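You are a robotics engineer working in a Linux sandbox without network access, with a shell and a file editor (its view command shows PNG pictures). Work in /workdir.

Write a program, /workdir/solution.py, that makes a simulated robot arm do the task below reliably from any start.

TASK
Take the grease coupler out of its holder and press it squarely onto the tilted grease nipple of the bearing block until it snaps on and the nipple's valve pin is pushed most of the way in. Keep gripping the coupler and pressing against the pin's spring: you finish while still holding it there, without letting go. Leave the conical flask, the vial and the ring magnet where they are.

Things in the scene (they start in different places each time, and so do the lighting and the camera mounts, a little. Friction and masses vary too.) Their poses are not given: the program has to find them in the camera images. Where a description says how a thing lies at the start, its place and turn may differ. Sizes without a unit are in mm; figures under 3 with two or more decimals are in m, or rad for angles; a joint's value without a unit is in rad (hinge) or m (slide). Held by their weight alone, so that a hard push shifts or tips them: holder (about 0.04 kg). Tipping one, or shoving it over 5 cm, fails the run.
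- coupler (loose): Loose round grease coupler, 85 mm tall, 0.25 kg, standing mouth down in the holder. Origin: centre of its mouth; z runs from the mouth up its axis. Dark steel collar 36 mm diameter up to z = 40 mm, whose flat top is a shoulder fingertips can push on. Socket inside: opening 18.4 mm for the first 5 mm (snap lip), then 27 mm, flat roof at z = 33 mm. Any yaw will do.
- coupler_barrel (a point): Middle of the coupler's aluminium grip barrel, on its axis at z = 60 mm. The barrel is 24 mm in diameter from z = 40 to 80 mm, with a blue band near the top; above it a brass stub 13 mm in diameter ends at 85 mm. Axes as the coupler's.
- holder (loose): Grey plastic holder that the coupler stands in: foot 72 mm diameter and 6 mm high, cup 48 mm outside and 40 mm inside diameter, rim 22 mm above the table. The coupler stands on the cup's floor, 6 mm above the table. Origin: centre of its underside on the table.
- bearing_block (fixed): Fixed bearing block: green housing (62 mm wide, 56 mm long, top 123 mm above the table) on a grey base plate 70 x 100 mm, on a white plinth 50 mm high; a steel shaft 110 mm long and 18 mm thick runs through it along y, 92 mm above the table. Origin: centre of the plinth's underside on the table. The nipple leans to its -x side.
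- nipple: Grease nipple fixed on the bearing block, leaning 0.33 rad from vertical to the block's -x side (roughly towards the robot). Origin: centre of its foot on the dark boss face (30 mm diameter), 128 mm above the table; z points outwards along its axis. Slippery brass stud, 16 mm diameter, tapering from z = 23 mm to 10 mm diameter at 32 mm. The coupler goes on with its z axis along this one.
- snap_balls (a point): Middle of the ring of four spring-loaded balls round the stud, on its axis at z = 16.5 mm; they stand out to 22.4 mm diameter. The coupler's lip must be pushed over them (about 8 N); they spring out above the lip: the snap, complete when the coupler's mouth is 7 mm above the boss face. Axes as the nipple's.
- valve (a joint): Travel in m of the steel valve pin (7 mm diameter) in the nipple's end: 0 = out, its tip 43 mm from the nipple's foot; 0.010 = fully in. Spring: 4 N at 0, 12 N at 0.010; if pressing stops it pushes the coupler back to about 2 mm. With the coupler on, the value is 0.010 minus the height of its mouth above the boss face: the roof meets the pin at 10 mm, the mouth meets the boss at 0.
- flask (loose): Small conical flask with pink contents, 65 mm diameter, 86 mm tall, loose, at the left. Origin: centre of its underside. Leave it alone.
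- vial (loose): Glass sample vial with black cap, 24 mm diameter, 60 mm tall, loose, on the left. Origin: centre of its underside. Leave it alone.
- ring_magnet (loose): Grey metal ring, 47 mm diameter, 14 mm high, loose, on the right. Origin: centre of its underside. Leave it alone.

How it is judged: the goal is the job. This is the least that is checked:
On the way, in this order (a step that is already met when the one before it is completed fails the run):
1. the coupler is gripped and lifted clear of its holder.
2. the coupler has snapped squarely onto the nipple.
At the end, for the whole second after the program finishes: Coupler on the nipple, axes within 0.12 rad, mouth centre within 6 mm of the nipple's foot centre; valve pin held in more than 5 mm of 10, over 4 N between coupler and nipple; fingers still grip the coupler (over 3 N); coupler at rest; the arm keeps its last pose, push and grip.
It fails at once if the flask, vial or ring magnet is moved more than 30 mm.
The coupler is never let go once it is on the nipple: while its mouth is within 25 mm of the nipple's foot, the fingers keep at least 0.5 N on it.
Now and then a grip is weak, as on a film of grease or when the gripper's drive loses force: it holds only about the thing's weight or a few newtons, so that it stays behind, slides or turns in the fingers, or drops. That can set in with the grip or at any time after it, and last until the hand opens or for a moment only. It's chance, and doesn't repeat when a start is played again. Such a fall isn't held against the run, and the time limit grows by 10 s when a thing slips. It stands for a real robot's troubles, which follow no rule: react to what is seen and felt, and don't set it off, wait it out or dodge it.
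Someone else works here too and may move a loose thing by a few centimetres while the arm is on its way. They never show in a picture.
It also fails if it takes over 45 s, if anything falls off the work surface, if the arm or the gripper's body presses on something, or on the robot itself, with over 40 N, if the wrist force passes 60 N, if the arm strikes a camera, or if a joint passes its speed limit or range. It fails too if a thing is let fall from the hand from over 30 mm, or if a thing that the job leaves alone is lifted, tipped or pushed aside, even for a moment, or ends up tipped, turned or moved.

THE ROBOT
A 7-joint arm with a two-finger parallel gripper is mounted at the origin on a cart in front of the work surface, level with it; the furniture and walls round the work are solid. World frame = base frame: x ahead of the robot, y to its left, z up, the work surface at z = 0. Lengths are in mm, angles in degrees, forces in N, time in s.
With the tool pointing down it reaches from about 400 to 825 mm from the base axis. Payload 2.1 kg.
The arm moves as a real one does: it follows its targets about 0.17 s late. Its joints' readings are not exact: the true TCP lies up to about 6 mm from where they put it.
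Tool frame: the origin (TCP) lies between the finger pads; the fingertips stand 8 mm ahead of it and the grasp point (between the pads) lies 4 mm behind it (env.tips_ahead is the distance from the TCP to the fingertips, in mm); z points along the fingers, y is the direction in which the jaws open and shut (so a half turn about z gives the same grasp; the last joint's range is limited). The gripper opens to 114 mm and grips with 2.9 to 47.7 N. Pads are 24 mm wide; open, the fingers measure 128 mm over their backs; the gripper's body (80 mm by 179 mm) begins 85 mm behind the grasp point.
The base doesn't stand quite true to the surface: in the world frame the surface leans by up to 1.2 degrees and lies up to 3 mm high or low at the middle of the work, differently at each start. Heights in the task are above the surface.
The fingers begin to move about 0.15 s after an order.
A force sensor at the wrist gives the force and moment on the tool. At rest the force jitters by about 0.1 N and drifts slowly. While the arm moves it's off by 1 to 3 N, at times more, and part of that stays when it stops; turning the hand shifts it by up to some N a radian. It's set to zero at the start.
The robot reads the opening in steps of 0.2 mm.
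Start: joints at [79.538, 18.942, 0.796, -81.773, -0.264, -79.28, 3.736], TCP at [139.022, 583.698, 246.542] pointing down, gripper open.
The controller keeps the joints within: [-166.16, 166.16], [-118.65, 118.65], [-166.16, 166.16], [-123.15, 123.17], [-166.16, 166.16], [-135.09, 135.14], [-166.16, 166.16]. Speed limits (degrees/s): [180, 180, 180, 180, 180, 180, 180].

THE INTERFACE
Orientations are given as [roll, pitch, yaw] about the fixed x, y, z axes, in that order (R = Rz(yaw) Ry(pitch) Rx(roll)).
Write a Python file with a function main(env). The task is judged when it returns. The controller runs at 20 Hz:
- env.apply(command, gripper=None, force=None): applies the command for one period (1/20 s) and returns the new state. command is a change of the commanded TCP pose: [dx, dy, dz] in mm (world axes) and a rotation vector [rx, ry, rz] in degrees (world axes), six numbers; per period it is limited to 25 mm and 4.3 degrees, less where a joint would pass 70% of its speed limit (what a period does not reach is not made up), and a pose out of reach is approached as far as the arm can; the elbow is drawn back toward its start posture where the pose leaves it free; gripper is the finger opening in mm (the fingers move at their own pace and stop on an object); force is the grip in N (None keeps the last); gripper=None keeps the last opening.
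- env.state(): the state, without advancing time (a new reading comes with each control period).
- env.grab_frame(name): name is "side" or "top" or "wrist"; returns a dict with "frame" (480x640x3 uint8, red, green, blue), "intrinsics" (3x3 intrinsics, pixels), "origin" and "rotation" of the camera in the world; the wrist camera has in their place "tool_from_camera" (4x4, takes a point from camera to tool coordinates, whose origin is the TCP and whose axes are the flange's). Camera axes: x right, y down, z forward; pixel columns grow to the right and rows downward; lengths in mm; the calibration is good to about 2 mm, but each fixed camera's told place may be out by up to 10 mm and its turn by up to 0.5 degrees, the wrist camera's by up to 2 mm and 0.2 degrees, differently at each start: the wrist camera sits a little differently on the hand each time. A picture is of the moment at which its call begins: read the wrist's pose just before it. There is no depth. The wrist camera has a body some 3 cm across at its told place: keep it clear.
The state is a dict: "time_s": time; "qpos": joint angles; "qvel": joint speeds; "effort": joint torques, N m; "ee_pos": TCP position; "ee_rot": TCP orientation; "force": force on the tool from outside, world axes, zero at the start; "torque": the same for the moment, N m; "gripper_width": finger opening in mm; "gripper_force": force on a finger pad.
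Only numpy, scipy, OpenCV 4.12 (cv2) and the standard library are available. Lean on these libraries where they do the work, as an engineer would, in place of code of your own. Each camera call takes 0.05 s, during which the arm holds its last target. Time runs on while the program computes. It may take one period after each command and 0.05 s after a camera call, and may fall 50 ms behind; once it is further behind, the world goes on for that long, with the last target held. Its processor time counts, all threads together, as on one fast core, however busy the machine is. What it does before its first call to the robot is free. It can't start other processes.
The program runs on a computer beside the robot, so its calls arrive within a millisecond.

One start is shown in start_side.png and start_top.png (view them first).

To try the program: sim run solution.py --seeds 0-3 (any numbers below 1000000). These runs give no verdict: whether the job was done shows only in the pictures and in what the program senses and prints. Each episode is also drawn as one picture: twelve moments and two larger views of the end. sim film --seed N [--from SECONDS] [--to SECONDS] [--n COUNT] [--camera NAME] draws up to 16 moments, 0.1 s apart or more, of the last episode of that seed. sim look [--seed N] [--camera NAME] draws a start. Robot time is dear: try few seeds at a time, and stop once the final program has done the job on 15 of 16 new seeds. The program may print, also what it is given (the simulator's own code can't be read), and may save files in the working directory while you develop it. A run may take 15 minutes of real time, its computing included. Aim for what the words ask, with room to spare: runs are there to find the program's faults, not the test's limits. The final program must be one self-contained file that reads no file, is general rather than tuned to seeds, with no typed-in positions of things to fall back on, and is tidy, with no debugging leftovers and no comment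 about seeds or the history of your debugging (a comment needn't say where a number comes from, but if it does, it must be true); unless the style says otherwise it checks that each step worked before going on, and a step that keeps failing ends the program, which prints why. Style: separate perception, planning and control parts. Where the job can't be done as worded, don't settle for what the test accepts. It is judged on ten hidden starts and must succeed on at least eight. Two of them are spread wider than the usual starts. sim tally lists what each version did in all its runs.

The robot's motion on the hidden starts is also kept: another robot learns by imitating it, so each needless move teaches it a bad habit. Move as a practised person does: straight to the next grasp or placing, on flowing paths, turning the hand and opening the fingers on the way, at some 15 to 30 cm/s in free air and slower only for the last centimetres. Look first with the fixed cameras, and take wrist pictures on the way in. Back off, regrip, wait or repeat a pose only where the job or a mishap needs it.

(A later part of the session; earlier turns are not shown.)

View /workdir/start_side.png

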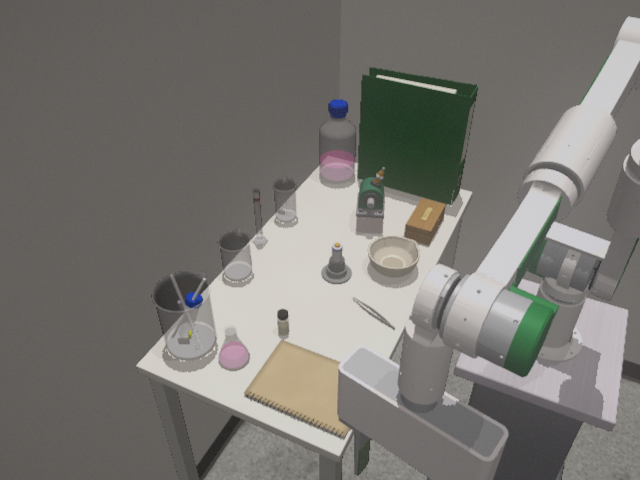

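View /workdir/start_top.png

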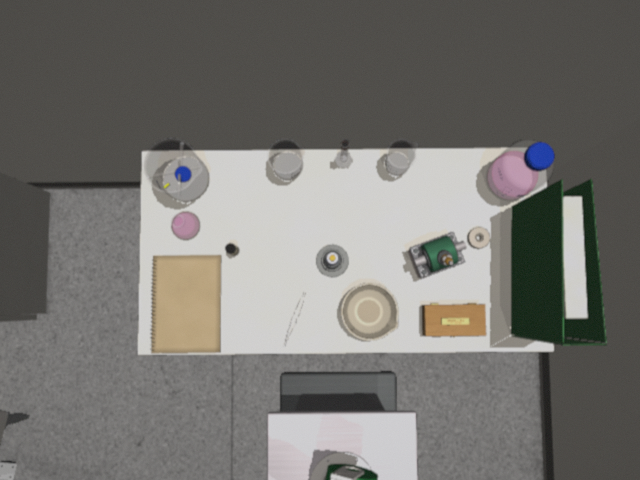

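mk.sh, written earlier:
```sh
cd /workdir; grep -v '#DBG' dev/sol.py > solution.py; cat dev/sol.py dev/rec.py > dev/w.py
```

```bash
cd /workdir && sh dev/mk.sh; python -m pyflakes solution.py 2>/dev/null; wc -l solution.py; cat solution.py | sed -n 1,640p
```

```bash
cd /workdir && sed -n 640,1300p solution.py
```

```text
1257 solution.py
"""Take the grease coupler from its holder and press it onto the bearing block's nipple.

Perception  fixed cameras give a first survey; the wrist camera then fits the parts'
            known shapes to picture edges while the arm moves.
Planning    hand orientations that clear the surroundings, and smooth paths to them.
Control     path following, gripping, and the force-guided press.

Lengths are in mm, angles in rad, forces in N, times in s.
"""
from collections import namedtuple
from dataclasses import dataclass

import cv2
import numpy as np
from scipy.interpolate import BSpline
from scipy.spatial.transform import Rotation

cv2.setNumThreads(1)

X, Y, Z = np.eye(3)

# Coupler: heights above its mouth.
SHOULDER = 40.0
BAND_HEIGHT = 75.0
BARREL_TOP = 80.0
COUPLER_TOP = 85.0
COLLAR_RADIUS = 18.0
BARREL_WIDTH = 24.0
CUP_FLOOR = 6.0
CUP_RIM = 22.0

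# Nipple: its pose on the block, and heights above its foot.
LEAN = 0.33
FOOT_HEIGHT = 128.0
SHAFT_HEIGHT = 92.0
NIPPLE_AXIS = np.array([-np.sin(LEAN), 0.0, np.cos(LEAN)])
NIPPLE_FOOT = np.array([-(FOOT_HEIGHT - SHAFT_HEIGHT) * np.tan(LEAN), 0.0, FOOT_HEIGHT])
BALL_HEIGHT = 16.5
STUD_TOP = 32.0
PIN_TIP = 43.0
TIPS_AHEAD = 8.0


class Failure(Exception):
    """The job cannot go on; the message says why."""


def unit(v):
    return v / np.maximum(np.linalg.norm(v, axis=-1, keepdims=True), 1e-9)


def turn(rotvec):
    return Rotation.from_rotvec(rotvec).as_matrix()


def rotvec(matrix):
    return Rotation.from_matrix(matrix).as_rotvec()


def from_euler(degrees):
    return Rotation.from_euler("xyz", degrees, degrees=True).as_matrix()


def swing(a, b):
    """The smallest rotation that takes direction a to direction b."""
    normal = np.cross(a, b)
    return turn(unit(normal) * np.arctan2(np.linalg.norm(normal), a @ b))


@dataclass
class Pose:
    R: np.ndarray
    p: np.ndarray

    def __matmul__(self, other):
        return Pose(self.R @ other.R, self.apply(other.p))

    def apply(self, points):
        return points @ self.R.T + self.p

    def inverse(self):
        return Pose(self.R.T, -self.R.T @ self.p)

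    @property
    def axis(self):
        return self.R[:, 2]


# ======================================================================================
# Perception
# ======================================================================================

NOTHING, DARK, GREY, STEEL, BLUE, GREEN, BRASS, UNMODELLED = range(8)


class View:
    """A picture, with the pose of its camera in some frame of reference."""

    def __init__(self, image, intrinsics, camera):
        self.image, self.K, self.camera = image, intrinsics, camera
        thumbnail = image[::12, ::12].reshape(-1, 3).astype(np.float32)
        brightness = thumbnail.sum(axis=1)
        white = np.median(thumbnail[brightness >= np.percentile(brightness, 80)], axis=0)
        self.balance = (200.0 / white).astype(np.float32)

    def project(self, points):
        local = self.camera.inverse().apply(points) @ self.K.T
        return local[..., :2] / np.maximum(local[..., 2:], 1.0)

    def rays(self, pixels):
        local = (np.asarray(pixels, float) - self.K[:2, 2]) / self.K[0, 0]
        return unit(np.concatenate([local, np.ones_like(local[..., :1])], -1) @ self.camera.R.T)

    def at_height(self, pixels, height):
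        rays = self.rays(pixels)
        return self.camera.p + rays * (height - self.camera.p[2]) / rays[..., 2:]

    def scale(self, point):
        """Pixels per mm at a point."""
        return self.K[0, 0] / max((point - self.camera.p) @ self.camera.axis, 1.0)

    def shows(self, point, margin):
        u, v = self.project(point)
        rows, columns = self.image.shape[:2]
        return margin < u < columns - margin and margin < v < rows - margin

    def colours(self, shrink=1):
        """The white-balanced picture, optionally shrunk."""
        image = self.image
        if shrink > 1:
            image = cv2.resize(image, None, fx=1 / shrink, fy=1 / shrink, interpolation=cv2.INTER_AREA)
        return cv2.transform(image.astype(np.float32), np.diag(self.balance))

    def sample(self, pixels):
        """White-balanced colours at a 2-D array of sub-pixel places."""
        return cv2.remap(self.image, pixels.astype(np.float32), None, cv2.INTER_LINEAR,
                         borderMode=cv2.BORDER_REPLICATE) * self.balance


def tint(colours, material):
    """How strongly colours look like a material, whatever the light on them."""
    r, g, b = colours[..., 0], colours[..., 1], colours[..., 2]
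    if material == BRASS:
        return (np.minimum(r, 1.3 * g) - b) / (r + b + 20)
    if material == GREEN:
        return (g - np.maximum(r, 0.9 * b)) / (g + 20)
    if material == BLUE:
        return (b - np.maximum(r, g)) / (b + 20)
    return 0.4 * np.log(r + g + b + 30)


# A cylinder or cone from height z0 to z1 along an axis through an origin.
Turned = namedtuple("Turned", "material z0 z1 r0 r1 origin axis", defaults=(np.zeros(3), Z))
Box = namedtuple("Box", "material low high")


class Shape:
    """A solid made of turned parts and boxes, which can be ray-cast and outlined."""

    def __init__(self, turned, boxes=()):
        self.origin = np.array([t.origin + t.z0 * t.axis for t in turned])
        self.axis = np.array([t.axis for t in turned])
        self.length = np.array([t.z1 - t.z0 for t in turned], float)
        self.radius = np.array([t.r0 for t in turned], float)
        self.slope = np.array([t.r1 - t.r0 for t in turned]) / self.length
        self.low = np.array([b.low for b in boxes], float).reshape(-1, 3)
        self.high = np.array([b.high for b in boxes], float).reshape(-1, 3)
        self.material = np.array([part.material for part in (*turned, *boxes)])
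        self.points, self.tangents = self._sharp_edges()

    def _sharp_edges(self):
        points, tangents = [], []
        for i, (origin, axis) in enumerate(zip(self.origin, self.axis)):
            if self.material[i] == UNMODELLED:
                continue
            for height in (0.0, self.length[i]):
                radius = self.radius[i] + self.slope[i] * height
                angles = np.linspace(0, 2 * np.pi, int(13 + 1.5 * radius), endpoint=False)
                spokes = np.c_[np.cos(angles), np.sin(angles), 0 * angles] @ swing(Z, axis).T
                points.append(origin + height * axis + radius * spokes)
                tangents.append(np.cross(axis, spokes))
        for low, high in zip(self.low, self.high):
            for along in range(3):
                count = int((high - low)[along] / 10)
                for corner in ((0, 0), (0, 1), (1, 0), (1, 1)):
                    shares = np.insert(np.tile(np.array(corner, float), (count, 1)), along,
                                       np.linspace(0.15, 0.85, count), axis=1)
                    points.append(low + shares * (high - low))
                    tangents.append(np.tile(np.eye(3)[along], (count, 1)))
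        return np.vstack(points), np.vstack(tangents)

    def edges(self, eye):
        """Points and tangents on the sharp edges and on the flanks' outlines seen from eye."""
        offset = eye - self.origin
        height = (offset * self.axis).sum(axis=1)
        radial = offset - height[:, None] * self.axis
        cosine = (self.radius + self.slope * height) / (np.linalg.norm(radial, axis=1) + 1e-9)
        points, tangents = [self.points], [self.tangents]
        for i in np.flatnonzero((abs(cosine) < 1) & (self.length > 5)):
            toward = unit(radial[i])
            across = np.cross(self.axis[i], toward) * np.sqrt(1 - cosine[i] ** 2)
            heights = np.linspace(0.15, 0.85, int(3 + self.length[i] / 7))[:, None] * self.length[i]
            for spoke in (cosine[i] * toward + across, cosine[i] * toward - across):
                flank = self.axis[i] + self.slope[i] * spoke
                points.append(self.origin[i] + self.radius[i] * spoke + heights * flank)
                tangents.append(np.tile(unit(flank), (len(heights), 1)))
        return np.vstack(points), np.vstack(tangents)

    def cast(self, eye, rays):
        """Distance to, and material of, the first surface that each unit ray meets."""
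        offset = eye - self.origin
        height = (offset * self.axis).sum(axis=1)
        radial = offset - height[:, None] * self.axis
        climb, inward = rays @ self.axis.T, rays @ radial.T
        radius, widening = self.radius + self.slope * height, self.slope * climb
        # Inside a part's mantle where a t^2 + 2 b t + c < 0.
        a = 1 - climb ** 2 - widening ** 2
        b = inward - radius * widening
        c = (radial ** 2).sum(axis=1) - radius ** 2
        with np.errstate(invalid="ignore", divide="ignore"):
            t = (-b - np.sqrt(b * b - a * c)) / a
            level = height + t * climb
            mantle = np.where((level >= 0) & (level <= self.length), t, np.inf)
            t = (np.where(climb > 0, 0, self.length) - height) / climb
            hits = np.minimum(mantle, np.where((a * t + 2 * b) * t + c <= 0, t, np.inf))
            t0, t1 = (self.low - eye) / rays[:, None], (self.high - eye) / rays[:, None]
        enter, leave = np.minimum(t0, t1).max(axis=2), np.maximum(t0, t1).min(axis=2)
        hits = np.hstack([hits, np.where(enter <= leave, enter, np.inf)])
        hits[hits < 0] = np.inf
        distance = hits.min(axis=1)
        return distance, np.where(np.isfinite(distance), self.material[hits.argmin(axis=1)], NOTHING)


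# Radii as they show in pictures: the collar is ribbed, and facets trim the round parts a little.
COUPLER_PARTS = [
    Turned(DARK, 2, SHOULDER, 17.7, 17.7),
    Turned(DARK, 7, 31, 18.3, 18.3),
    Turned(STEEL, SHOULDER, BARREL_TOP, 11.6, 11.6),
    Turned(BLUE, 72.5, 77, 11.9, 11.9),
    Turned(BRASS, BARREL_TOP, COUPLER_TOP, 6.25, 6.25),
]
HOLDER_PARTS = [
    Turned(GREY, -CUP_FLOOR, 0, 35.6, 35.6),
    Turned(GREY, 0, CUP_RIM - CUP_FLOOR, 23.7, 23.7),
]
COUPLER = Shape(COUPLER_PARTS)
HOLDER = Shape(HOLDER_PARTS)
COUPLER_IN_HOLDER = Shape(COUPLER_PARTS + HOLDER_PARTS)

# The block is modelled about the nipple's foot, with the block's own axes.
ON_SHAFT = (SHAFT_HEIGHT * Z - NIPPLE_FOOT, Y)
ON_NIPPLE = (np.zeros(3), NIPPLE_AXIS)
BLOCK = Shape(
    [Turned(GREEN, -26.5, 26.5, 31, 31, *ON_SHAFT),
     Turned(GREEN, -28, -26.5, 29.5, 31, *ON_SHAFT),
     Turned(GREEN, 26.5, 28, 31, 29.5, *ON_SHAFT),
     Turned(UNMODELLED, -32, 32, 21, 21, *ON_SHAFT),
     Turned(STEEL, -55, 55, 9, 9, *ON_SHAFT),
     Turned(DARK, -12, 0, 15, 15, *ON_NIPPLE),
     Turned(BRASS, 0, 23, 8, 8, *ON_NIPPLE),
     Turned(UNMODELLED, 11.5, 21.5, 11.2, 11.2, *ON_NIPPLE),
     Turned(BRASS, 23, STUD_TOP, 8, 5, *ON_NIPPLE),
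     Turned(STEEL, STUD_TOP, PIN_TIP, 3.5, 3.5, *ON_NIPPLE)],
    [Box(GREEN, (-31, -27.5, 60) - NIPPLE_FOOT, (31, 27.5, SHAFT_HEIGHT) - NIPPLE_FOOT),
     Box(GREY, (-35, -50, 50) - NIPPLE_FOOT, (35, 50, 60) - NIPPLE_FOOT)])


def paint(mask, view, pose, corners, value=1):
    """Paint the picture of a convex solid, given by its corners, into a mask."""
    pixels = view.project(pose.apply(np.array(corners, float)))
    cv2.fillConvexPoly(mask, cv2.convexHull(pixels.astype(np.int32)), value)


def finger_corners(side, width):
    return [(x, side * (width / 2 - 0.5 + y), z) for x in (-13, 13)
            for z, thickness in ((TIPS_AHEAD + 1, 9), (-85, 26)) for y in (0, thickness)]


def drum_corners(radius, heights):
    return [(radius * np.cos(a), radius * np.sin(a), z) for a in np.linspace(0, 2 * np.pi, 16) for z in heights]


def hand_cover(view, tool, width, held=None):
    """Mask of the pixels that the fingers, the gripper's body and a held coupler hide."""
    mask = np.zeros(view.image.shape[:2], np.uint8)
    for side in (-1, 1):
        paint(mask, view, tool, finger_corners(side, width))
    paint(mask, view, tool, [(x, y, -85) for x in (-10, 14) for y in (-90, 90)])
    if held is not None:
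        paint(mask, view, tool @ held, drum_corners(20, (0, SHOULDER)) + drum_corners(14, [COUPLER_TOP]))
    return mask


def cover_round_held(view, tool, width, held):
    """Like hand_cover, but leaving free the held barrel, which is in front of the far finger."""
    mask = hand_cover(view, tool, width)
    paint(mask, view, tool @ held, drum_corners(14, (SHOULDER, COUPLER_TOP)), 0)
    paint(mask, view, tool, finger_corners(np.sign(tool.inverse().apply(view.camera.p)[1]), width))
    return mask


# Model edge points, with the colour cue that tells their two sides apart and its sign.
Outline = namedtuple("Outline", "points tangents cue sign")


def image_normals(view, points, tangents):
    pixels = view.project(points)
    along = unit(view.project(points + 0.5 * tangents) - pixels)
    return pixels, along[:, ::-1] * (1, -1)


def visible_outline(view, shape, pose, cover):
    """The model's edges that should show as a change of material in this view."""
    eye = pose.inverse().apply(view.camera.p)
    points, tangents = shape.edges(eye)
    pixels, normals = image_normals(view, pose.apply(points), tangents @ pose.R.T)
    keep = ((pixels > 4) & (pixels < np.array(view.image.shape[1::-1]) - 5)).all(axis=1)
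    if cover is not None:
        keep[keep] = cover[pixels[keep, 1].astype(int), pixels[keep, 0].astype(int)] == 0
    keep[keep] = (shape.cast(eye, unit(points[keep] - eye))[0]
                  > np.linalg.norm(points[keep] - eye, axis=1) - 1.0)
    points, tangents, pixels, normals = points[keep], tangents[keep], pixels[keep], normals[keep]
    before, after = (shape.cast(eye, view.rays(pixels + side * normals) @ pose.R)[1] for side in (-1, 1))
    strong, weak = np.maximum(before, after), np.minimum(before, after)
    sign = np.sign(after - before)
    sign[(weak == NOTHING) & (strong <= GREY)] *= -1     # darker than the bench behind
    sign[(weak == NOTHING) & (strong == STEEL)] = 0      # may be lighter or darker
    keep = (before != after) & (strong != UNMODELLED)
    return Outline(points[keep], tangents[keep], np.maximum(strong, STEEL)[keep], sign[keep])


def find_edges(view, pixels, normals, outline, reach):
    """Offset along each normal to the matching edge in the picture, and whether one was found."""
    steps = np.arange(-reach - 3, reach + 4)
    colours = view.sample(pixels[:, None] + steps[:, None] * normals[:, None])
    profile = np.zeros(colours.shape[:2])
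    for cue in np.unique(outline.cue):
        profile[outline.cue == cue] = tint(colours[outline.cue == cue], cue)
    rise = (profile[:, 4:-2] + profile[:, 5:-1] - profile[:, 2:-4] - profile[:, 1:-5]) / 2
    rise = np.where(outline.sign[:, None] == 0, abs(rise), rise * outline.sign[:, None])
    best = (np.minimum(rise, 0.15 + 0.3 * rise) * (1 - 0.5 * (steps[3:-3] / (reach + 1)) ** 2)).argmax(axis=1)
    rows = np.arange(len(best))
    # The share of each side's colour in the pixels round the step places it to a fraction of a pixel.
    window = colours[rows[:, None], best[:, None] + np.arange(1, 6)]
    change = window[:, -1] - window[:, 0]
    share = np.einsum("nkc,nc->nk", window[:, 1:-1] - window[:, :1], change)
    share /= (change ** 2).sum(axis=1, keepdims=True) + 1e-6
    return best - reach + 1.5 - share.clip(0, 1).sum(axis=1), rise[rows, best] > 0.06


@dataclass
class Estimate:
    """A pose, the covariance of its shift and turn, and how well the picture bore it out."""
    pose: Pose
    covariance: np.ndarray
    support: float = 0.0          # share of the visible edges that were matched
    colour_support: float = 0.0   # the same for coloured parts, which shadows do not confuse
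    matches: int = 0

    @property
    def score(self):
        return (self.support + self.colour_support) / 2

    @property
    def good(self):
        return self.support > 0.5 and self.score > 0.62 and self.matches > 40


def spread(shift, turning):
    return np.diag(np.r_[np.broadcast_to(shift, 3), np.broadcast_to(turning, 3)] ** 2.0)


def fit_shape(view, shape, prior, reaches, cover=None):
    """Refine a pose by matching the shape's outline to picture edges within shrinking reaches."""
    edge_noise = 1.5   # pixels; generous, as neighbouring edge points err together
    pose, prior_weight = prior.pose, np.linalg.inv(prior.covariance)
    for stage, reach in enumerate(reaches):
        if stage in (0, len(reaches) - 2):
            outline = visible_outline(view, shape, pose, cover)
            if len(outline.points) < 12:
                return Estimate(prior.pose, prior.covariance)
        points = pose.apply(outline.points)
        pixels, normals = image_normals(view, points, outline.tangents @ pose.R.T)
        offsets, found = find_edges(view, pixels, normals, outline, reach)
        local = view.camera.inverse().apply(points)
        slant = -(normals * local[:, :2]).sum(axis=1) / local[:, 2]
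        gradient = (np.c_[normals, slant] * view.K[0, 0] / local[:, 2:]) @ view.camera.R.T
        jacobian = np.hstack([gradient, np.cross(points - pose.p, gradient)])
        pull = prior_weight @ np.r_[prior.pose.p - pose.p, rotvec(prior.pose.R @ pose.R.T)]
        step = np.zeros(6)
        for tolerance in np.geomspace(reach, max(0.5, reach / 8), 5):
            weights = found / (1 + ((offsets - jacobian @ step) / tolerance) ** 2) ** 2
            weighted = jacobian.T * weights / max(edge_noise, tolerance) ** 2
            information = weighted @ jacobian + prior_weight
            step = np.linalg.solve(information, weighted @ offsets + pull)
        pose = Pose(turn(step[3:]) @ pose.R, pose.p + step[:3])
    matched = found & (abs(offsets - jacobian @ step) < 1.2)
    coloured = outline.cue >= (GREEN if (outline.cue >= GREEN).sum() > 14 else BLUE)
    return Estimate(pose, np.linalg.inv(information), matched.mean(),
                    matched[coloured].sum() / max(coloured.sum(), 1), int(matched.sum()))


def search_shape(view, shape, prior, cue, distance, cover=None, tries=1):
    """Fit a shape that may lie some distance from the prior: slide the edges of its `cue`
    material over the picture, and refine from the places where they match best."""
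    outline = visible_outline(view, shape, prior.pose, None)
    chosen = outline.cue == cue
    if chosen.sum() < 8:
        return Estimate(prior.pose, prior.covariance)
    points = prior.pose.apply(outline.points[chosen])
    pixels, normals = image_normals(view, points, outline.tangents[chosen] @ prior.pose.R.T)
    inward = 3 * normals * outline.sign[chosen, None]
    scale = view.scale(points.mean(axis=0))
    span = int(min(distance * scale, 200) / 2)
    image = np.pad(tint(view.colours(2), cue).clip(0, 0.35), span + 2, mode="edge")
    score = np.zeros((2 * span + 1,) * 2, np.float32)
    for side in (-1, 1):
        for u, v in ((pixels + side * inward) / 2 + 2.25).astype(int):
            score += side * image[v:v + 2 * span + 1, u:u + 2 * span + 1]
    best = Estimate(prior.pose, prior.covariance)
    for _ in range(tries):
        peak = cv2.minMaxLoc(score)[3]
        cv2.circle(score, peak, 8, -1e3, -1)
        centre = points.mean(axis=0)
        moved = view.at_height(view.project(centre) + 2 * (np.array(peak) - span), centre[2])
        start = Estimate(Pose(prior.pose.R, prior.pose.p + moved - centre), prior.covariance)
        best = max(best, fit_shape(view, shape, start, (10, 6, 3, 2), cover), key=lambda fit: fit.score)
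        if best.good:
            break
    return best


def brass_spots(view):
    """Pixels of small brass-coloured spots in a fixed camera's picture, clearest first."""
    brass = cv2.GaussianBlur(tint(view.colours(), BRASS), (0, 0), 1.4)
    ring = np.pad(np.zeros((13, 13), np.uint8), 1, constant_values=1)
    contrast = brass - cv2.dilate(brass, ring)
    rows, columns = np.nonzero((contrast == cv2.dilate(contrast, np.ones((9, 9)))) & (contrast > 0.06))
    return np.c_[columns, rows][np.argsort(-contrast[rows, columns])[:5]].astype(float)


def blobs(view, material, level, least_area, blur=3):
    """Mask and centre pixel of each patch of a material's colour."""
    mask = (cv2.blur(tint(view.colours(), material), (blur, blur)) > level).astype(np.uint8)
    count, labels, stats, centres = cv2.connectedComponentsWithStats(mask)
    return [((labels == i).astype(np.uint8), centres[i])
            for i in range(1, count) if stats[i, cv2.CC_STAT_AREA] >= least_area]


def survey_block(top, spots):
    """The nipple's pose from the overhead picture: a brass spot amid the green housing."""
    def green_around(spot):
        return (tint(cv2.getRectSubPix(top.image, (31, 31), spot) * top.balance, GREEN) > 0.08).mean()

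    spot = max(spots, key=green_around)
    best = None
    for yaw in np.radians(np.arange(-60, 61, 20)):
        R = turn(yaw * Z)
        foot = top.at_height(spot, FOOT_HEIGHT + 22 * NIPPLE_AXIS[2]) - 22 * R @ NIPPLE_AXIS
        fit = fit_shape(top, BLOCK, Estimate(Pose(R, foot), spread((3, 3, 0.5), (0.005, 0.005, 0.3))), (5, 3, 2))
        if best is None or fit.support > best.support:
            best = fit
    if best.support < 0.3:
        raise Failure("the bearing block was not found in the overhead picture")
    return best.pose


def survey_coupler(top, spots, nipple):
    """The standing coupler's pose from the overhead picture."""
    fits = []
    for spot in spots:
        mouth = top.at_height(spot, CUP_FLOOR + COUPLER_TOP) - COUPLER_TOP * Z
        if np.linalg.norm((mouth - nipple.p)[:2]) > 45:
            prior = Estimate(Pose(np.eye(3), mouth), spread((2, 2, 0.5), 0.005))
            fits.append(fit_shape(top, COUPLER_IN_HOLDER, prior, (3, 2)))
    best = max(fits, key=lambda fit: fit.support, default=None)
    if best is None or best.support < 0.4:
        raise Failure("the coupler was not found in the overhead picture")
    return best.pose


def columns(footprint, height):
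    """Points up the vertical lines through a footprint, from its top downwards."""
    return np.array([(x, y, z) for x, y in footprint[:, :2] for z in np.arange(height, 40, -35)]).reshape(-1, 3)


def survey_tall_things(top, side, nipple):
    """Points on the things that stand high enough for the hand's body to meet."""
    points = [np.zeros((0, 3))]
    # The upright binder: the outline of its green patch nearest the camera is its footprint.
    for mask, centre in blobs(top, GREEN, 0.04, 1500, blur=5):
        if np.linalg.norm(top.at_height(centre, FOOT_HEIGHT) - nipple.p) > 60:
            cv2.fillConvexPoly(mask, cv2.convexHull(cv2.findNonZero(mask)), 1)
            contour = cv2.findContours(mask, cv2.RETR_EXTERNAL, cv2.CHAIN_APPROX_NONE)[0][0]
            points.append(columns(top.at_height(contour[::8, 0], 0.0), 350))
    # The large glass vessels show by their blue parts, which both cameras see.
    angles = np.linspace(0, 2 * np.pi, 18, endpoint=False)
    rim = 60 * np.c_[np.cos(angles), np.sin(angles)]
    side_rays = [side.rays(centre) for _, centre in blobs(side, BLUE, 0.25, 60)]
    for _, centre in blobs(top, BLUE, 0.25, 60):
        for ray in side_rays:
            directions = np.c_[top.rays(centre), -ray]
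            (depth, _), miss = np.linalg.lstsq(directions, side.camera.p - top.camera.p, rcond=None)[:2]
            blue = top.camera.p + depth * directions[:, 0]
            if miss[0] < 40 ** 2 and blue[2] > 40:
                points.append(columns(blue[:2] + rim, max(blue[2] + 30, 170)))
    return np.vstack(points)


def lean(pose):
    return np.arccos(np.clip(pose.axis[2], -1, 1))


def is_upright(coupler):
    return lean(coupler) < 0.12


def is_lying(coupler):
    return lean(coupler) > 0.9


def resting_prior(coupler):
    """A guess at a resting coupler; only if it is upright is its direction well known."""
    if is_upright(coupler):
        return Estimate(Pose(np.eye(3), coupler.p), spread(5, (0.012, 0.012, 0.001)))
    return Estimate(coupler, spread(5, 0.15))


class Scene:
    """What is known of the parts: surveyed by the fixed cameras, refined by the wrist camera."""

    def __init__(self, top, side):
        spots = brass_spots(top)
        if len(spots) < 2:
            raise Failure("the overhead picture does not show both the coupler and the nipple")
        self.block = Estimate(survey_block(top, spots), spread((12, 12, 5), (0.015, 0.015, 0.08)))
        self.block_sightings = 0
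        self.tall_things = survey_tall_things(top, side, self.block.pose)
        self.coupler = survey_coupler(top, spots, self.block.pose)   # where it last rested
        self.coupler_shape = COUPLER_IN_HOLDER
        self.seat = self.coupler                                     # where it last stood upright
        self.held = None                                             # in the tool frame, while gripped

    @property
    def nipple(self):
        """Pose of the nipple's foot, z along its axis."""
        return Pose(self.block.pose.R @ turn(-LEAN * Y), self.block.pose.p)

    @property
    def obstacles(self):
        return np.vstack([self.tall_things, self.block.pose.apply(BLOCK.points[::5])])

    def see_block(self, view, tool, width):
        """Refine the block's pose; False if this picture does not show it well."""
        if not view.shows(self.block.pose.p, 50):
            return False
        cover = hand_cover(view, tool, width, self.held)
        # The arm's own errors change as it moves, so older sightings count for less.
        prior = Estimate(self.block.pose, self.block.covariance + spread(0.7, 0.002))
        fit = fit_shape(view, BLOCK, prior, (10, 4, 2), cover) if self.block_sightings else prior
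        if not fit.good:
            prior.covariance += spread((5, 5, 1), 0)
            fit = search_shape(view, BLOCK, prior, GREEN, 35, cover)
        if fit.good:
            self.block = fit
            self.block_sightings += 1
        return fit.good

    def see_resting_coupler(self, view, tool, width):
        """Refine the coupler's pose, following it if it was moved; False if it is not seen."""
        if not view.shows(self.coupler.apply(COUPLER_TOP * Z), 30):
            return False
        cue, distance = (BLUE, 20) if is_lying(self.coupler) else (BRASS, 80)
        fit = search_shape(view, self.coupler_shape, resting_prior(self.coupler), cue, distance,
                           hand_cover(view, tool, width), tries=2)
        if fit.good:
            self._rest(fit.pose, self.coupler_shape)
        return fit.good

    def _rest(self, pose, shape):
        self.coupler, self.coupler_shape = pose, shape
        if shape is COUPLER_IN_HOLDER or (is_upright(pose) and np.linalg.norm(pose.p - self.seat.p) > 40):
            self.seat = pose

    def find_coupler(self, view, tool, width):
        """Look for the coupler anywhere in a wrist picture: upright, leaning or lying."""
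        def small_blobs(material):
            centres = [centre for mask, centre in blobs(view, material, 0.22, 25) if mask.sum() < 3000]
            return sorted(centres, key=lambda centre: np.linalg.norm(centre - view.project(tool.p * (1, 1, 0))))

        def tipped(angle, headings):
            return [turn(heading * Z) @ turn(angle * Y) for heading in np.linspace(0, 2 * np.pi, headings + 1)[1:]]

        guesses = []
        for centre in small_blobs(BRASS)[:3]:
            for shape, floor in ((COUPLER_IN_HOLDER, CUP_FLOOR), (COUPLER, 0.0)):
                guesses.append((shape, Pose(np.eye(3), view.at_height(centre, floor + COUPLER_TOP) - COUPLER_TOP * Z)))
            for R in tipped(0.2, 6) + tipped(0.5, 10):
                stub = COUPLER_TOP * R[:, 2]
                guesses.append((COUPLER, Pose(R, view.at_height(centre, COLLAR_RADIUS + stub[2]) - stub)))
        for centre in small_blobs(BLUE)[:2]:
            band = view.at_height(centre, COLLAR_RADIUS + 8) - 8 * Z
            guesses += [(COUPLER, Pose(R, band - BAND_HEIGHT * R[:, 2])) for R in tipped(np.pi / 2, 18)]
        cover = hand_cover(view, tool, width)
        fits = [(fit_shape(view, shape, resting_prior(pose), (14, 8, 4, 2), cover), shape) for shape, pose in guesses]
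        fits = [(fit, shape) for fit, shape in fits if fit.good]
        if fits:
            fit, shape = max(fits, key=lambda pair: pair[0].score * pair[0].matches)
            self._rest(fit.pose, shape)
        return bool(fits)

    def see_holder(self, view, tool, width):
        """Refine the place of the empty holder, if that is where the coupler stood."""
        prior = Estimate(self.seat, spread((5, 5, 0.5), 0.001))
        fit = fit_shape(view, HOLDER, prior, (14, 6, 3, 2), hand_cover(view, tool, width, self.held))
        if fit.support > 0.65 and fit.matches > 30:
            self.seat = fit.pose

    def take_hold(self, tool, coupler):
        """The fingers have shut on a coupler: their flat pads set its barrel square between them."""
        seen = tool.inverse() @ coupler
        self.held = Pose(swing(Z, unit(seen.axis * (1, 0, 1))), seen.p)

    def see_held_coupler(self, view, tool, width):
        """Update the coupler's pose in the hand; False if it is not seen there."""
        in_tool = View(view.image, view.K, tool.inverse() @ view.camera)
        # The pads let the coupler slide along them and turn about the jaws' axis only.
        freedom = spread((3, 1, 4), (0.001, 0.05, 0.001))
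        hanging = swing(self.held.axis, tool.R[2] * (1, 0, 1)) @ self.held.R
        depth = np.linalg.norm(self.held.p)
        guesses = [self.held] + [Pose(R, -(depth + slide) * R[:, 2])
                                 for slide in (8, 20, 32, -6) for R in (self.held.R, hanging)]
        fits = []
        for guess in guesses:
            cover = cover_round_held(view, tool, width, guess)
            fits.append(fit_shape(in_tool, COUPLER, Estimate(guess, freedom), (14, 6, 3, 2), cover))
            if fits[-1].score > 0.75:
                break
        best = max(fits, key=lambda fit: fit.score)
        if best.good:
```

```text
        if best.good:
            self.held = best.pose
        return best.good


def slip_between(before, after):
    """How far, in mm, the coupler's mouth or top has moved between two poses in the hand."""
    ends = np.array([0 * Z, COUPLER_TOP * Z])
    return np.linalg.norm(after.apply(ends) - before.apply(ends), axis=1).max()


# ======================================================================================
# Planning
# ======================================================================================

CRUISE_SPEED = 280.0
ACCELERATION = 550.0
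TURN_RATE = np.radians(50)
TRAVEL_HEIGHT = 225.0     # of the TCP: the fingertips pass well over the nipple
SHOULDER_GAP = 7.0        # between the fingertips and the coupler's shoulder on gripping
ENTRY_HEIGHT = PIN_TIP + 12
ENTRY_SPEED = 40.0
PAD_HALF_WIDTH = 12.0
PIVOT_HEIGHT = 68.0       # where a lying coupler is pinched to stand it up

# The arm's dimensions, fitted to its own joint and TCP readings.
SHOULDER_JOINT = 214 * Z
WRIST_TO_TCP = 332.0
LEAST_REACH = 462.0       # shoulder to wrist, with the elbow a few degrees short of its limit

# Boxes round the hand in the tool frame, as (centre, half size).
HAND_BOXES = np.array([
    [(0, 0, -40), (13, 42, 48)],       # fingers
    [(0, 0, -128), (40, 90, 39)],      # gripper body
    [(60, 25, -170), (25, 18, 18)],    # wrist camera and its bracket
    [(0, 0, -270), (45, 45, 105)],     # wrist
], float)
YAWS = np.radians(np.arange(-90, 91, 10))


def pointing_down(yaw, tilt=0.0):
    """Hand orientation; a tilt about the jaws' axis leans the wrist towards the camera's side."""
    return turn(yaw * Z) @ turn(np.pi * X) @ turn(-tilt * Y)


def clearances(pose, obstacles):
    """Distance from each of the hand's boxes to the nearest obstacle point, up to 40 mm."""
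    near = obstacles[np.linalg.norm((obstacles - pose.p)[:, :2], axis=1) < 280]
    outside = abs(pose.inverse().apply(near)[:, None] - HAND_BOXES[:, 0]) - HAND_BOXES[:, 1]
    distance = np.linalg.norm(outside.clip(0), axis=2) + outside.max(axis=2).clip(None, 0)
    return distance.min(axis=0, initial=40)


def awkwardness(pose, obstacles):
    """Penalty for a hand pose that comes near obstacles or folds the elbow to its limit."""
    reach = np.linalg.norm(pose.p - WRIST_TO_TCP * pose.axis - SHOULDER_JOINT)
    return (((40 - clearances(pose, obstacles)) / 12) ** 3).sum() + max(0, LEAST_REACH - reach)


def grasp_pose(coupler, R):
    """The hand, turned to R, on the barrel: above the shoulder, or near the top if it lies."""
    if is_lying(coupler):
        return Pose(R, coupler.apply(PIVOT_HEIGHT * Z) + (PAD_HALF_WIDTH * abs(R[2, 0]) - 1.5) * Z)
    tips = abs(coupler.axis @ R) @ (PAD_HALF_WIDTH, 0, TIPS_AHEAD)
    return Pose(R, coupler.apply((SHOULDER + SHOULDER_GAP + tips) * Z))


def placing_pose(site, held, yaw, height):
    """The tool pose that puts the held coupler's mouth on a site's axis, at a height above it."""
    R = pointing_down(yaw)
    R = swing(R @ held.axis, Z) @ R
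    R = swing(Z, site.axis) @ R
    return Pose(R, site.apply(height * Z) - R @ held.p)


def plan_mating(scene, held, preferred_yaw):
    """Cost and yaw of the easiest way to hold the coupler on the nipple."""
    return min((max(awkwardness(placing_pose(scene.nipple, held, yaw, height), scene.tall_things)
                    for height in (0, ENTRY_HEIGHT)) + 4 * abs(yaw - preferred_yaw), yaw) for yaw in YAWS)


def plan_grasp(scene, preferred_yaw):
    """Yaw and tilt of the hand for gripping the coupler.

    An upright or leaning coupler is gripped in line with the fingers, but for a small tilt if
    the nipple is so near the base that the elbow could not follow. A lying one is gripped across.
    """
    coupler, obstacles = scene.coupler, scene.obstacles

    def pose(yaw, tilt):
        return grasp_pose(coupler, pointing_down(yaw, tilt))

    def mating_cost(tilt):
        return plan_mating(scene, pose(0, tilt).inverse() @ coupler, 0.0)[0] + 40 * tilt

    heading = (np.arctan2(coupler.axis[1], coupler.axis[0]) + np.pi / 2) % np.pi - np.pi / 2
    if is_upright(coupler):
        wanted_tilt = min(np.radians((0, 5, 10, 15)), key=mating_cost)
        choices, least_gap = [(yaw, wanted_tilt) for yaw in YAWS], -15
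    elif is_lying(coupler):
        wanted_tilt = 0.0
        choices, least_gap = [(heading, tilt) for tilt in np.radians(np.arange(-30, 31, 10))], 3
        if clearances(route_to_stand_up(pose(heading, 0.0), coupler, heading).goal, obstacles).min() < 0:
            choices = []
    else:
        wanted_tilt = np.copysign(lean(coupler), coupler.axis[0])
        choices, least_gap = [(heading, share * wanted_tilt) for share in (1.0, 0.5, 0.0)], -5
    # A negative least gap allows for the survey's outlines, which err on the large side.
    choices = [choice for choice in choices if clearances(pose(*choice), obstacles).min() > least_gap]
    if not choices:
        raise Failure("there is no room for the hand at the coupler")
    return min(choices, key=lambda choice: awkwardness(pose(*choice), obstacles)
               + 4 * abs(choice[0] - preferred_yaw) + 10 * abs(choice[1] - wanted_tilt))


def vantage_poses(scene, place, yaw):
    """Hand poses, high over a place and round it, from which to look for a fallen coupler."""
    centre = np.r_[place[:2], TRAVEL_HEIGHT + 60]
    poses = [Pose(pointing_down(yaw), centre + shift) for shift in (0 * X, -70 * X, 130 * Y, 70 * X, -130 * Y)]
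    return [pose for pose in poses if clearances(pose, scene.tall_things).min() > 15]


class Route:
    """A smooth timed path from a pose to a goal, shaped by control points.

    The hand does its turning between `straight[0]` mm from the start and `straight[1]` mm
    from the end, and keeps to the speeds `creep` over the first 15 mm and the last `landing` mm.
    """

    def __init__(self, start, via, goal, straight=(0, 0), creep=(CRUISE_SPEED, 50.0),
                 landing=15.0, cruise=CRUISE_SPEED, end_speed=0.0):
        control = np.array([start.p, *via, goal.p])
        degree = min(3, len(control) - 1)
        knots = np.r_[[0] * degree, np.linspace(0, 1, len(control) - degree + 1), [1] * degree]
        self.points = BSpline(knots, control, degree)(np.linspace(0, 1, 200))
        chords = np.diff(self.points, axis=0)
        steps = np.linalg.norm(chords, axis=1) + 1e-6
        self.arc = np.r_[0, np.cumsum(steps)]
        self.start, self.goal, self.straight = start, goal, straight
        self.turning = rotvec(goal.R @ start.R.T)
        share = ((self.arc - straight[0]) / max(self.arc[-1] - sum(straight), 1e-6)).clip(0, 1)
        self.turned = share * share * (3 - 2 * share)

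        bend = np.linalg.norm(np.diff(unit(chords), axis=0), axis=1) / steps[1:]
        twist = np.linalg.norm(self.turning) * np.gradient(self.turned, self.arc)
        speed = np.minimum(np.sqrt(1.5 * ACCELERATION / (np.r_[0, bend, 0] + 1e-9)), TURN_RATE / (twist + 1e-9))
        speed = speed.clip(None, cruise)
        for zone, limit in zip((self.arc < 15, self.arc > self.arc[-1] - landing), creep):
            speed[zone] = speed[zone].clip(None, limit)
        speed[0], speed[-1] = 0.0, end_speed
        for i, step in enumerate(steps):
            speed[i + 1] = min(speed[i + 1], np.sqrt(speed[i] ** 2 + 2 * ACCELERATION * step))
        for i, step in reversed(list(enumerate(steps))):
            speed[i] = min(speed[i], np.sqrt(speed[i + 1] ** 2 + 1.4 * ACCELERATION * step))
        self.times = np.r_[0, np.cumsum(2 * steps / (speed[1:] + speed[:-1]))]
        self.duration = self.times[-1]

    def done(self, t):
        return np.interp(t, self.times, self.arc)

    def left(self, t):
        return self.arc[-1] - self.done(t)

    def pose(self, t):
        return Pose(turn(np.interp(t, self.times, self.turned) * self.turning) @ self.start.R,
                    np.array([np.interp(t, self.times, self.points[:, i]) for i in range(3)]))


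def route_down_to(start, goal, level=TRAVEL_HEIGHT, **pacing):
    """Cross at a level, sweeping round the base, and curve down onto the goal."""
    distance, height = np.linalg.norm((goal.p - start.p)[:2]), start.p[2] - goal.p[2]
    aligned = distance < 12 and np.linalg.norm(rotvec(goal.R @ start.R.T)) < 0.3
    if aligned or (distance < 50 and height > 70):
        via = [goal.p + share * height * Z for share in (0.85, 0.5)]
        return Route(start, via, goal, straight=(0, height / 2), **pacing)
    rise = max(0.0, level - start.p[2])
    origin, above = start.p + rise * Z, np.r_[goal.p[:2], level]
    via = [start.p + rise / 2 * Z, origin] if rise > 5 else []
    if distance > 300:
        middle = (origin + above) / 2
        middle[:2] = unit(middle[:2]) * (np.linalg.norm(start.p[:2]) + np.linalg.norm(goal.p[:2])) / 2
        via += [middle, above + 130 * unit(middle - above)]
    drop = level - goal.p[2]
    via += [above, goal.p + 0.55 * drop * Z, goal.p + 0.25 * drop * Z]
    return Route(start, via, goal, straight=(rise / 2, drop / 2), **pacing)


def route_to_nipple(start, goal, axis):
    """Lift straight out of the holder, arc over, and come down the nipple's axis."""
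    peak = goal.p + 45 * axis
    across = (peak - start.p) * (1, 1, 0)
    rise = peak[2] - 25 - start.p[2]
    via = [peak + 8 * Z - 0.35 * across, peak, goal.p + 20 * axis]
    if rise > 5:
        via = [start.p + 0.13 * rise * Z, start.p + 0.32 * rise * Z, start.p + rise * Z + 0.05 * across] + via
    return Route(start, via, goal, straight=(max(0.0, 0.18 * rise), 25), creep=(70.0, 60.0), end_speed=ENTRY_SPEED)


def route_to_stand_up(start, coupler, yaw):
    """Swing the pinched top of a lying coupler up about the lower edge of its mouth."""
    hinge = unit(np.cross(coupler.axis, Z))
    edge = coupler.p - COLLAR_RADIUS * np.cross(hinge, coupler.axis)
    lever = coupler.apply(PIVOT_HEIGHT * Z) - edge
    points = [start.p - lever + turn(angle * hinge) @ lever for angle in np.linspace(0, lean(coupler), 9)]
    return Route(start, points[1:-1], Pose(pointing_down(yaw), points[-1]), creep=(40.0, 40.0), cruise=90.0)


# ======================================================================================
# Control
# ======================================================================================

PERIOD = 0.05
START_TCP = np.array([139.022, 583.698, 246.542])   # the controller's first commanded position
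OPENING = 54.0
GRIP_FORCE = 45.0
WEAK_GRIP = 0.6 * GRIP_FORCE
PINCH_FORCE = 4.5      # holds the coupler's weight but lets it turn
BUMP_FORCE = 14.0
SLIP_LIMIT = 8.0
NEAR_NIPPLE = 130.0    # of path left to the entry
ATTEMPTS = 5

# Loads along the nipple's axis.
SEATED_LOAD = 10.0     # the valve's spring with the pin three quarters in
BOSS_LOAD = 16.0       # more than the spring can give: the mouth is on the boss
CATCH_LOAD = 15.0      # above the balls: the lip has missed the stud
JAM_LOAD = 28.0


class Mishap(Exception):
    """A step went wrong in a way that another attempt may put right."""


class Arm:
    """Sends absolute tool poses to the robot and reads its sensors."""

    def __init__(self, env):
        self.env = env
        self.state = env.state()
        self.target = Pose(pointing_down(np.radians(self.state["ee_rot"][2])), START_TCP)
        self.usual_force = self.force
        self.bumps = 0

    @property
    def tool(self):
        return Pose(from_euler(self.state["ee_rot"]), np.array(self.state["ee_pos"]))

    @property
    def force(self):
        return np.array(self.state["force"])

    @property
    def width(self):
        return self.state["gripper_width"]

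    @property
    def grip(self):
        return self.state["gripper_force"]

    @property
    def holding(self):
        return self.width > BARREL_WIDTH - 3

    def step(self, pose=None, opening=None, grip=None):
        """Move the commanded pose towards a pose for one period, within the controller's limits."""
        pose = pose or self.target
        shift, twist = pose.p - self.target.p, rotvec(pose.R @ self.target.R.T)
        share = 1 / max(1, np.linalg.norm(shift) / 24, np.degrees(np.linalg.norm(twist)) / 4.2)
        self.target = Pose(turn(share * twist) @ self.target.R, self.target.p + share * shift)
        self.state = self.env.apply(share * np.r_[shift, np.degrees(twist)], opening, grip)
        # The force sensor's zero wanders as the hand turns, so only a sudden change is a bump.
        self.usual_force = self.usual_force + 0.12 * (self.force - self.usual_force)

    @property
    def bumped(self):
        return np.linalg.norm(self.force - self.usual_force) > BUMP_FORCE

    def wait(self, seconds):
        for _ in range(round(seconds / PERIOD)):
            self.step()

    def close(self, grip):
        """Shut the fingers until they stop."""
        for tick in range(30):
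            before = self.width
            self.step(opening=0.0, grip=grip)
            if tick > 3 and before - self.width < 0.5:
                return

    def open(self):
        for _ in range(20):
            self.step(opening=OPENING, grip=GRIP_FORCE)
            if self.width > OPENING - 8:
                return

    def fixed_view(self, name):
        shot = self.env.grab_frame(name)
        return View(shot["frame"], shot["intrinsics"], Pose(from_euler(shot["rotation"]), np.array(shot["origin"])))

    def wrist_view(self):
        """A wrist picture, with the tool's pose and the finger opening at that moment."""
        self.state = self.env.state()
        shot = self.env.grab_frame("wrist")
        mount = np.array(shot["tool_from_camera"])
        camera = self.tool @ Pose(mount[:3, :3], mount[:3, 3])
        return View(shot["frame"], shot["intrinsics"], camera), self.tool, self.width

    def follow(self, route, aim=None, look=None, feel=None, looks_within=(0, np.inf), opening=None):
        """Run along a route, easing over to the goal that aim() gives as the pictures improve it.

        feel(left) is called every period with the distance left, look(left) every few periods
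        while that is within `looks_within`. If either raises a Mishap, the arm brakes along
        the route before passing the Mishap on.
        """
        t, tick, pace, looked, mishap = 0.0, 0, 1.0, False, None
        correction, rate, error = np.zeros((3, 6))
        while t < route.duration or np.linalg.norm(error[:3]) > 2.5:
            tick += 1
            looking = (look is not None and not mishap and tick % 4 == 0
                       and looks_within[0] < route.left(t) < looks_within[1])
            # A picture holds the target for one period: share that period's travel round it.
            dt = PERIOD * (1 + (looking + looked) / 2)
            if aim is not None and route.done(t) > route.straight[0]:
                goal = aim()
                error = np.r_[goal.p - route.goal.p, rotvec(goal.R @ route.goal.R.T)] - correction
                rate += dt * (40 * error - 11 * rate)
                correction += dt * rate
            off_line = np.linalg.norm(error[:3]) > max(4.0, 0.25 * (route.left(t) - 40))
            pace = np.clip(pace + (-0.3 if mishap or off_line else 0.2), 0, 1)
            if mishap and pace == 0:
                break
            t += pace * dt
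            pose = route.pose(t)
            self.step(Pose(turn(correction[3:]) @ pose.R, pose.p + correction[:3]), opening)
            if self.bumped:
                self.yield_to_contact()
                self.bumps += 1
                raise (Mishap if self.bumps == 1 else Failure)("the hand ran into something")
            try:
                if feel is not None and not mishap:
                    feel(route.left(t))
                if looking:
                    look(route.left(t))
            except Mishap as raised:
                mishap = raised
            looked = looking
        if mishap:
            raise mishap

    def yield_to_contact(self):
        """Drop the lead that the commanded pose has on the arm, and back away from the force."""
        away = Pose(self.tool.R, self.tool.p + 10 * unit(self.force - self.usual_force))
        for _ in range(8):
            self.step(away)


class Job:
    """The steps of the task, each checked, and the ways back from a mishap."""

    def __init__(self, env):
        self.arm = Arm(env)
        self.scene = Scene(self.arm.fixed_view("top"), self.arm.fixed_view("side"))
        self.grasp_yaw = self.mating_yaw = 0.0   # jaws along the bench, clear of the glassware behind
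        self.gripped = None                      # the coupler's pose in the hand when it was gripped

    def run(self):
        for attempt in range(ATTEMPTS):
            try:
                if not self.grip_is_sound():
                    if attempt:
                        self.recover()
                    self.pick()
                self.carry()
                self.mate()
                return
            except Mishap as mishap:
                self.note(mishap)
        raise Failure(f"no success in {ATTEMPTS} attempts")

    def note(self, message):
        print(f"{self.arm.state['time_s']:.1f} s: {message}")

    def reach_for_coupler(self):
        """Bring the open fingers round the barrel, tracking the coupler on the way in."""
        arm, scene = self.arm, self.scene
        self.grasp_yaw, tilt = plan_grasp(scene, self.grasp_yaw)
        planned_for, misses = scene.coupler, 0

        def aim():
            return grasp_pose(scene.coupler, pointing_down(self.grasp_yaw, tilt))

        def look(left):
            nonlocal misses
            sight = arm.wrist_view()
            misses = 0 if scene.see_resting_coupler(*sight) else misses + 1
            if misses > 1 and left < 110:
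                raise Mishap("the coupler is not where it was seen")
            if np.linalg.norm(scene.coupler.p - planned_for.p) > 25 and clearances(aim(), scene.obstacles).min() < 5:
                raise Mishap("the coupler has been moved to where the hand needs another turn")
            if not scene.block_sightings and left > 130:
                scene.see_block(*sight)

        route = route_down_to(arm.target, aim(), cruise=CRUISE_SPEED if is_upright(scene.coupler) else 120.0)
        arm.follow(route, aim, look, looks_within=(10, 330), opening=OPENING)

    def pick(self):
        arm, scene = self.arm, self.scene
        self.reach_for_coupler()
        if is_lying(scene.coupler):
            self.stand_up()
        else:
            self.grip_barrel()
            scene.take_hold(arm.tool, scene.coupler)
        self.gripped = scene.held

    def grip_barrel(self):
        arm = self.arm
        arm.close(GRIP_FORCE)
        if abs(arm.width - BARREL_WIDTH) > 2.5:
            raise Mishap(f"the fingers shut to {arm.width:.1f} mm, not on the barrel")
        if arm.grip < WEAK_GRIP:
            raise Mishap(f"the grip is weak ({arm.grip:.1f} N)")

    def stand_up(self):
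        """Pinch a lying coupler so lightly that it turns in the fingers, swing it up and grip it."""
        arm, scene = self.arm, self.scene
        arm.close(PINCH_FORCE)
        arm.follow(route_to_stand_up(arm.target, scene.coupler, self.grasp_yaw), feel=self.check_holding)
        self.grip_barrel()
        sight = arm.wrist_view()
        for slope in (0.0, 0.25, 0.5):   # friction may have kept it from turning all the way
            R = swing(Z, unit(Z + slope * scene.coupler.axis))
            scene.take_hold(arm.tool, Pose(R, arm.tool.p - PIVOT_HEIGHT * R[:, 2]))
            if scene.see_held_coupler(*sight):
                return
        scene.held = None
        raise Mishap("the coupler did not stand up")

    def grip_is_sound(self):
        """True if the coupler is held with full force, just as it was gripped."""
        arm, scene = self.arm, self.scene
        return (scene.held is not None and arm.holding and arm.grip > WEAK_GRIP
                and scene.see_held_coupler(*arm.wrist_view())
                and slip_between(self.gripped, scene.held) < SLIP_LIMIT)

    def check_holding(self, *_):
        if not self.arm.holding:
            raise Mishap("the coupler has left the fingers")

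    def check_grip(self, sight, at_nipple):
        """Raise a Mishap if the coupler has slipped. At the nipple, going on is safer than going
        back, so a slip is put up with while the pads still have a fair hold on the barrel."""
        scene = self.scene
        self.check_holding()
        if not scene.see_held_coupler(*sight):
            raise Mishap("the coupler is not seen in the fingers")
        fair_hold = scene.held.p[2] < BARREL_TOP - 4 and scene.held.axis @ self.gripped.axis > np.cos(0.15)
        if slip_between(self.gripped, scene.held) > SLIP_LIMIT and not (at_nipple and fair_hold):
            raise Mishap("the coupler slips in the fingers")

    def entry_pose(self, height=ENTRY_HEIGHT):
        return placing_pose(self.scene.nipple, self.scene.held, self.mating_yaw, height)

    def carry(self):
        """Lift the coupler and bring it over the nipple, watching both on the way."""
        arm, scene = self.arm, self.scene
        self.mating_yaw = plan_mating(scene, scene.held, self.grasp_yaw)[1]
        route = route_to_nipple(arm.target, self.entry_pose(), scene.nipple.axis)
        weak_periods, near_sightings = 0, 0

        def feel(left):
            nonlocal weak_periods
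            self.check_holding()
            weak_periods = weak_periods + 1 if arm.grip < (WEAK_GRIP if left > NEAR_NIPPLE else 4.0) else 0
            if weak_periods > 1:
                raise Mishap(f"the grip has gone weak ({arm.grip:.1f} N)")

        def look(left):
            nonlocal near_sightings
            sight = arm.wrist_view()
            self.check_grip(sight, left < NEAR_NIPPLE)
            near_sightings += scene.see_block(*sight) and left < NEAR_NIPPLE

        arm.follow(route, self.entry_pose, look, feel)
        if not near_sightings:
            self.realign()

    def realign(self):
        """Back off along the nipple's axis until it is in sight, and come in again."""
        arm, scene = self.arm, self.scene
        arm.follow(Route(arm.target, [], self.entry_pose(ENTRY_HEIGHT + 60), creep=(50.0, CRUISE_SPEED)))
        arm.wait(0.2)
        sight = arm.wrist_view()
        self.check_grip(sight, at_nipple=True)
        if not scene.see_block(*sight):
            raise Failure("the wrist camera cannot make out the bearing block")
        arm.follow(Route(arm.target, [self.entry_pose(ENTRY_HEIGHT + 25).p], self.entry_pose(), end_speed=ENTRY_SPEED))

    def mate(self):
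        for attempt in range(ATTEMPTS):
            if attempt:
                self.realign()
            if self.press():
                return
            self.note("the coupler caught on the nipple")
        raise Failure("the coupler will not go over the nipple")

    def press(self):
        """Feed the coupler down the nipple's axis, giving way to side forces, over the snap
        balls and on against the valve's spring. False if it catches before the snap."""
        arm, scene = self.arm, self.scene
        nipple, held = scene.nipple, scene.held
        feed, give = ENTRY_HEIGHT, np.zeros(3)
        free_forces, loads = [arm.force], []
        peak, snapped = 0.0, False
        for tick in range(1, 240):
            height = nipple.inverse().apply(arm.tool.apply(scene.held.p))[2]
            force = nipple.R.T @ (arm.force - np.mean(free_forces[-10:], axis=0))
            if height > STUD_TOP + 3 and np.linalg.norm(force) < 5:
                free_forces.append(arm.force)
            loads.append(force[2])
            load = np.mean(loads[-2:])
            peak = max(peak, load)
            # The snap shows as a rise of the load at the balls and a fall beyond them.
            snapped |= height < BALL_HEIGHT and peak > 4 and load < peak - 4
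            if snapped and (height < 2.5 and load > SEATED_LOAD or height < 6 and load > BOSS_LOAD):
                self.check_seated(np.mean(free_forces[-10:], axis=0))
                return True
            if load > (CATCH_LOAD if height > BALL_HEIGHT + 11 else JAM_LOAD):
                arm.yield_to_contact()
                if snapped:
                    raise Failure("the coupler jammed after snapping on")
                return False
            if height < -15:
                break
            sideways = np.linalg.norm(force[:2])
            give[:2] += 0.04 * force[:2] * max(0, 1 - 2 / (sideways + 1e-9)) * (height < PIN_TIP)
            looking = tick % 8 == 2
            feed -= PERIOD * np.interp(height, (3, 8, 24, 38), (7, 15, 18, ENTRY_SPEED))
            pose = placing_pose(nipple, held, self.mating_yaw, feed)
            arm.step(Pose(pose.R, pose.p + nipple.R @ give))
            if looking:
                self.watch_press(height)
        raise Failure("no snap was felt" if not snapped else "the valve's spring was not felt")

    def watch_press(self, height):
        """Off the stud a slip calls for a new grip; on it, the push goes on by the shoulder."""
        arm, scene = self.arm, self.scene
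        before = scene.held
        if height > STUD_TOP:
            self.check_grip(arm.wrist_view(), at_nipple=True)
        else:
            scene.see_held_coupler(*arm.wrist_view())
        if slip_between(before, scene.held) < 3:
            scene.held = before

    def check_seated(self, free_force):
        """Let the arm settle on the spring and make sure that everything is as it should end."""
        arm, scene = self.arm, self.scene
        arm.wait(0.3)
        loads = []
        for _ in range(4):
            arm.step()
            loads.append((arm.force - free_force) @ scene.nipple.axis)
        load = np.mean(loads)
        scene.see_held_coupler(*arm.wrist_view())
        skew = lean(scene.nipple.inverse() @ arm.tool @ scene.held)
        report = (f"pressing {load:.1f} N (valve about {np.interp(load, (4, 12), (0, 10)):.1f} mm in), "
                  f"{skew:.3f} rad off the axis, gripping {arm.grip:.1f} N")
        if load < 8 or arm.grip < 3 or skew > 0.12:
            raise Failure("the coupler is on the nipple but not held as it should be: " + report)
        print("Done:", report)

    def recover(self):
        """Get the coupler out of the hand and at rest, and find out where it is."""
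        arm, scene = self.arm, self.scene
        if scene.held is not None and arm.holding:
            self.put_back()
        scene.held = None
        arm.open()
        if scene.see_resting_coupler(*arm.wrist_view()) or scene.find_coupler(*arm.wrist_view()):
            return
        for vantage in vantage_poses(scene, arm.target.p, self.grasp_yaw):
            arm.follow(Route(arm.target, [np.r_[arm.target.p[:2], vantage.p[2]]], vantage, creep=(CRUISE_SPEED,) * 2))
            arm.wait(0.2)
            if scene.find_coupler(*arm.wrist_view()):
                return
        raise Failure("the coupler cannot be found")

    def put_back(self):
        """Stand a slipping coupler where it last stood, so that it can be gripped anew."""
        arm, scene = self.arm, self.scene

        def aim():
            return placing_pose(scene.seat, scene.held, self.grasp_yaw, 1.5)

        def look(*_):
            sight = arm.wrist_view()
            scene.see_held_coupler(*sight)
            scene.see_holder(*sight)

        look()
        level = max(arm.target.p[2], aim().p[2] + 60)
        if np.linalg.norm((arm.target.p - scene.nipple.p)[:2]) < 90:
            level = max(level, scene.nipple.p[2] + ENTRY_HEIGHT + 10 + np.linalg.norm(scene.held.p))
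        try:
            arm.follow(route_down_to(arm.target, aim(), level, landing=45.0), aim, look, self.check_holding)
        except Mishap:
            if arm.holding and arm.tool.apply(scene.held.p)[2] > scene.seat.p[2] + 12:
                raise
        arm.wait(0.15)


def main(env):
    try:
        Job(env).run()
    except Failure as failure:
        print("Stopped:", failure)
```

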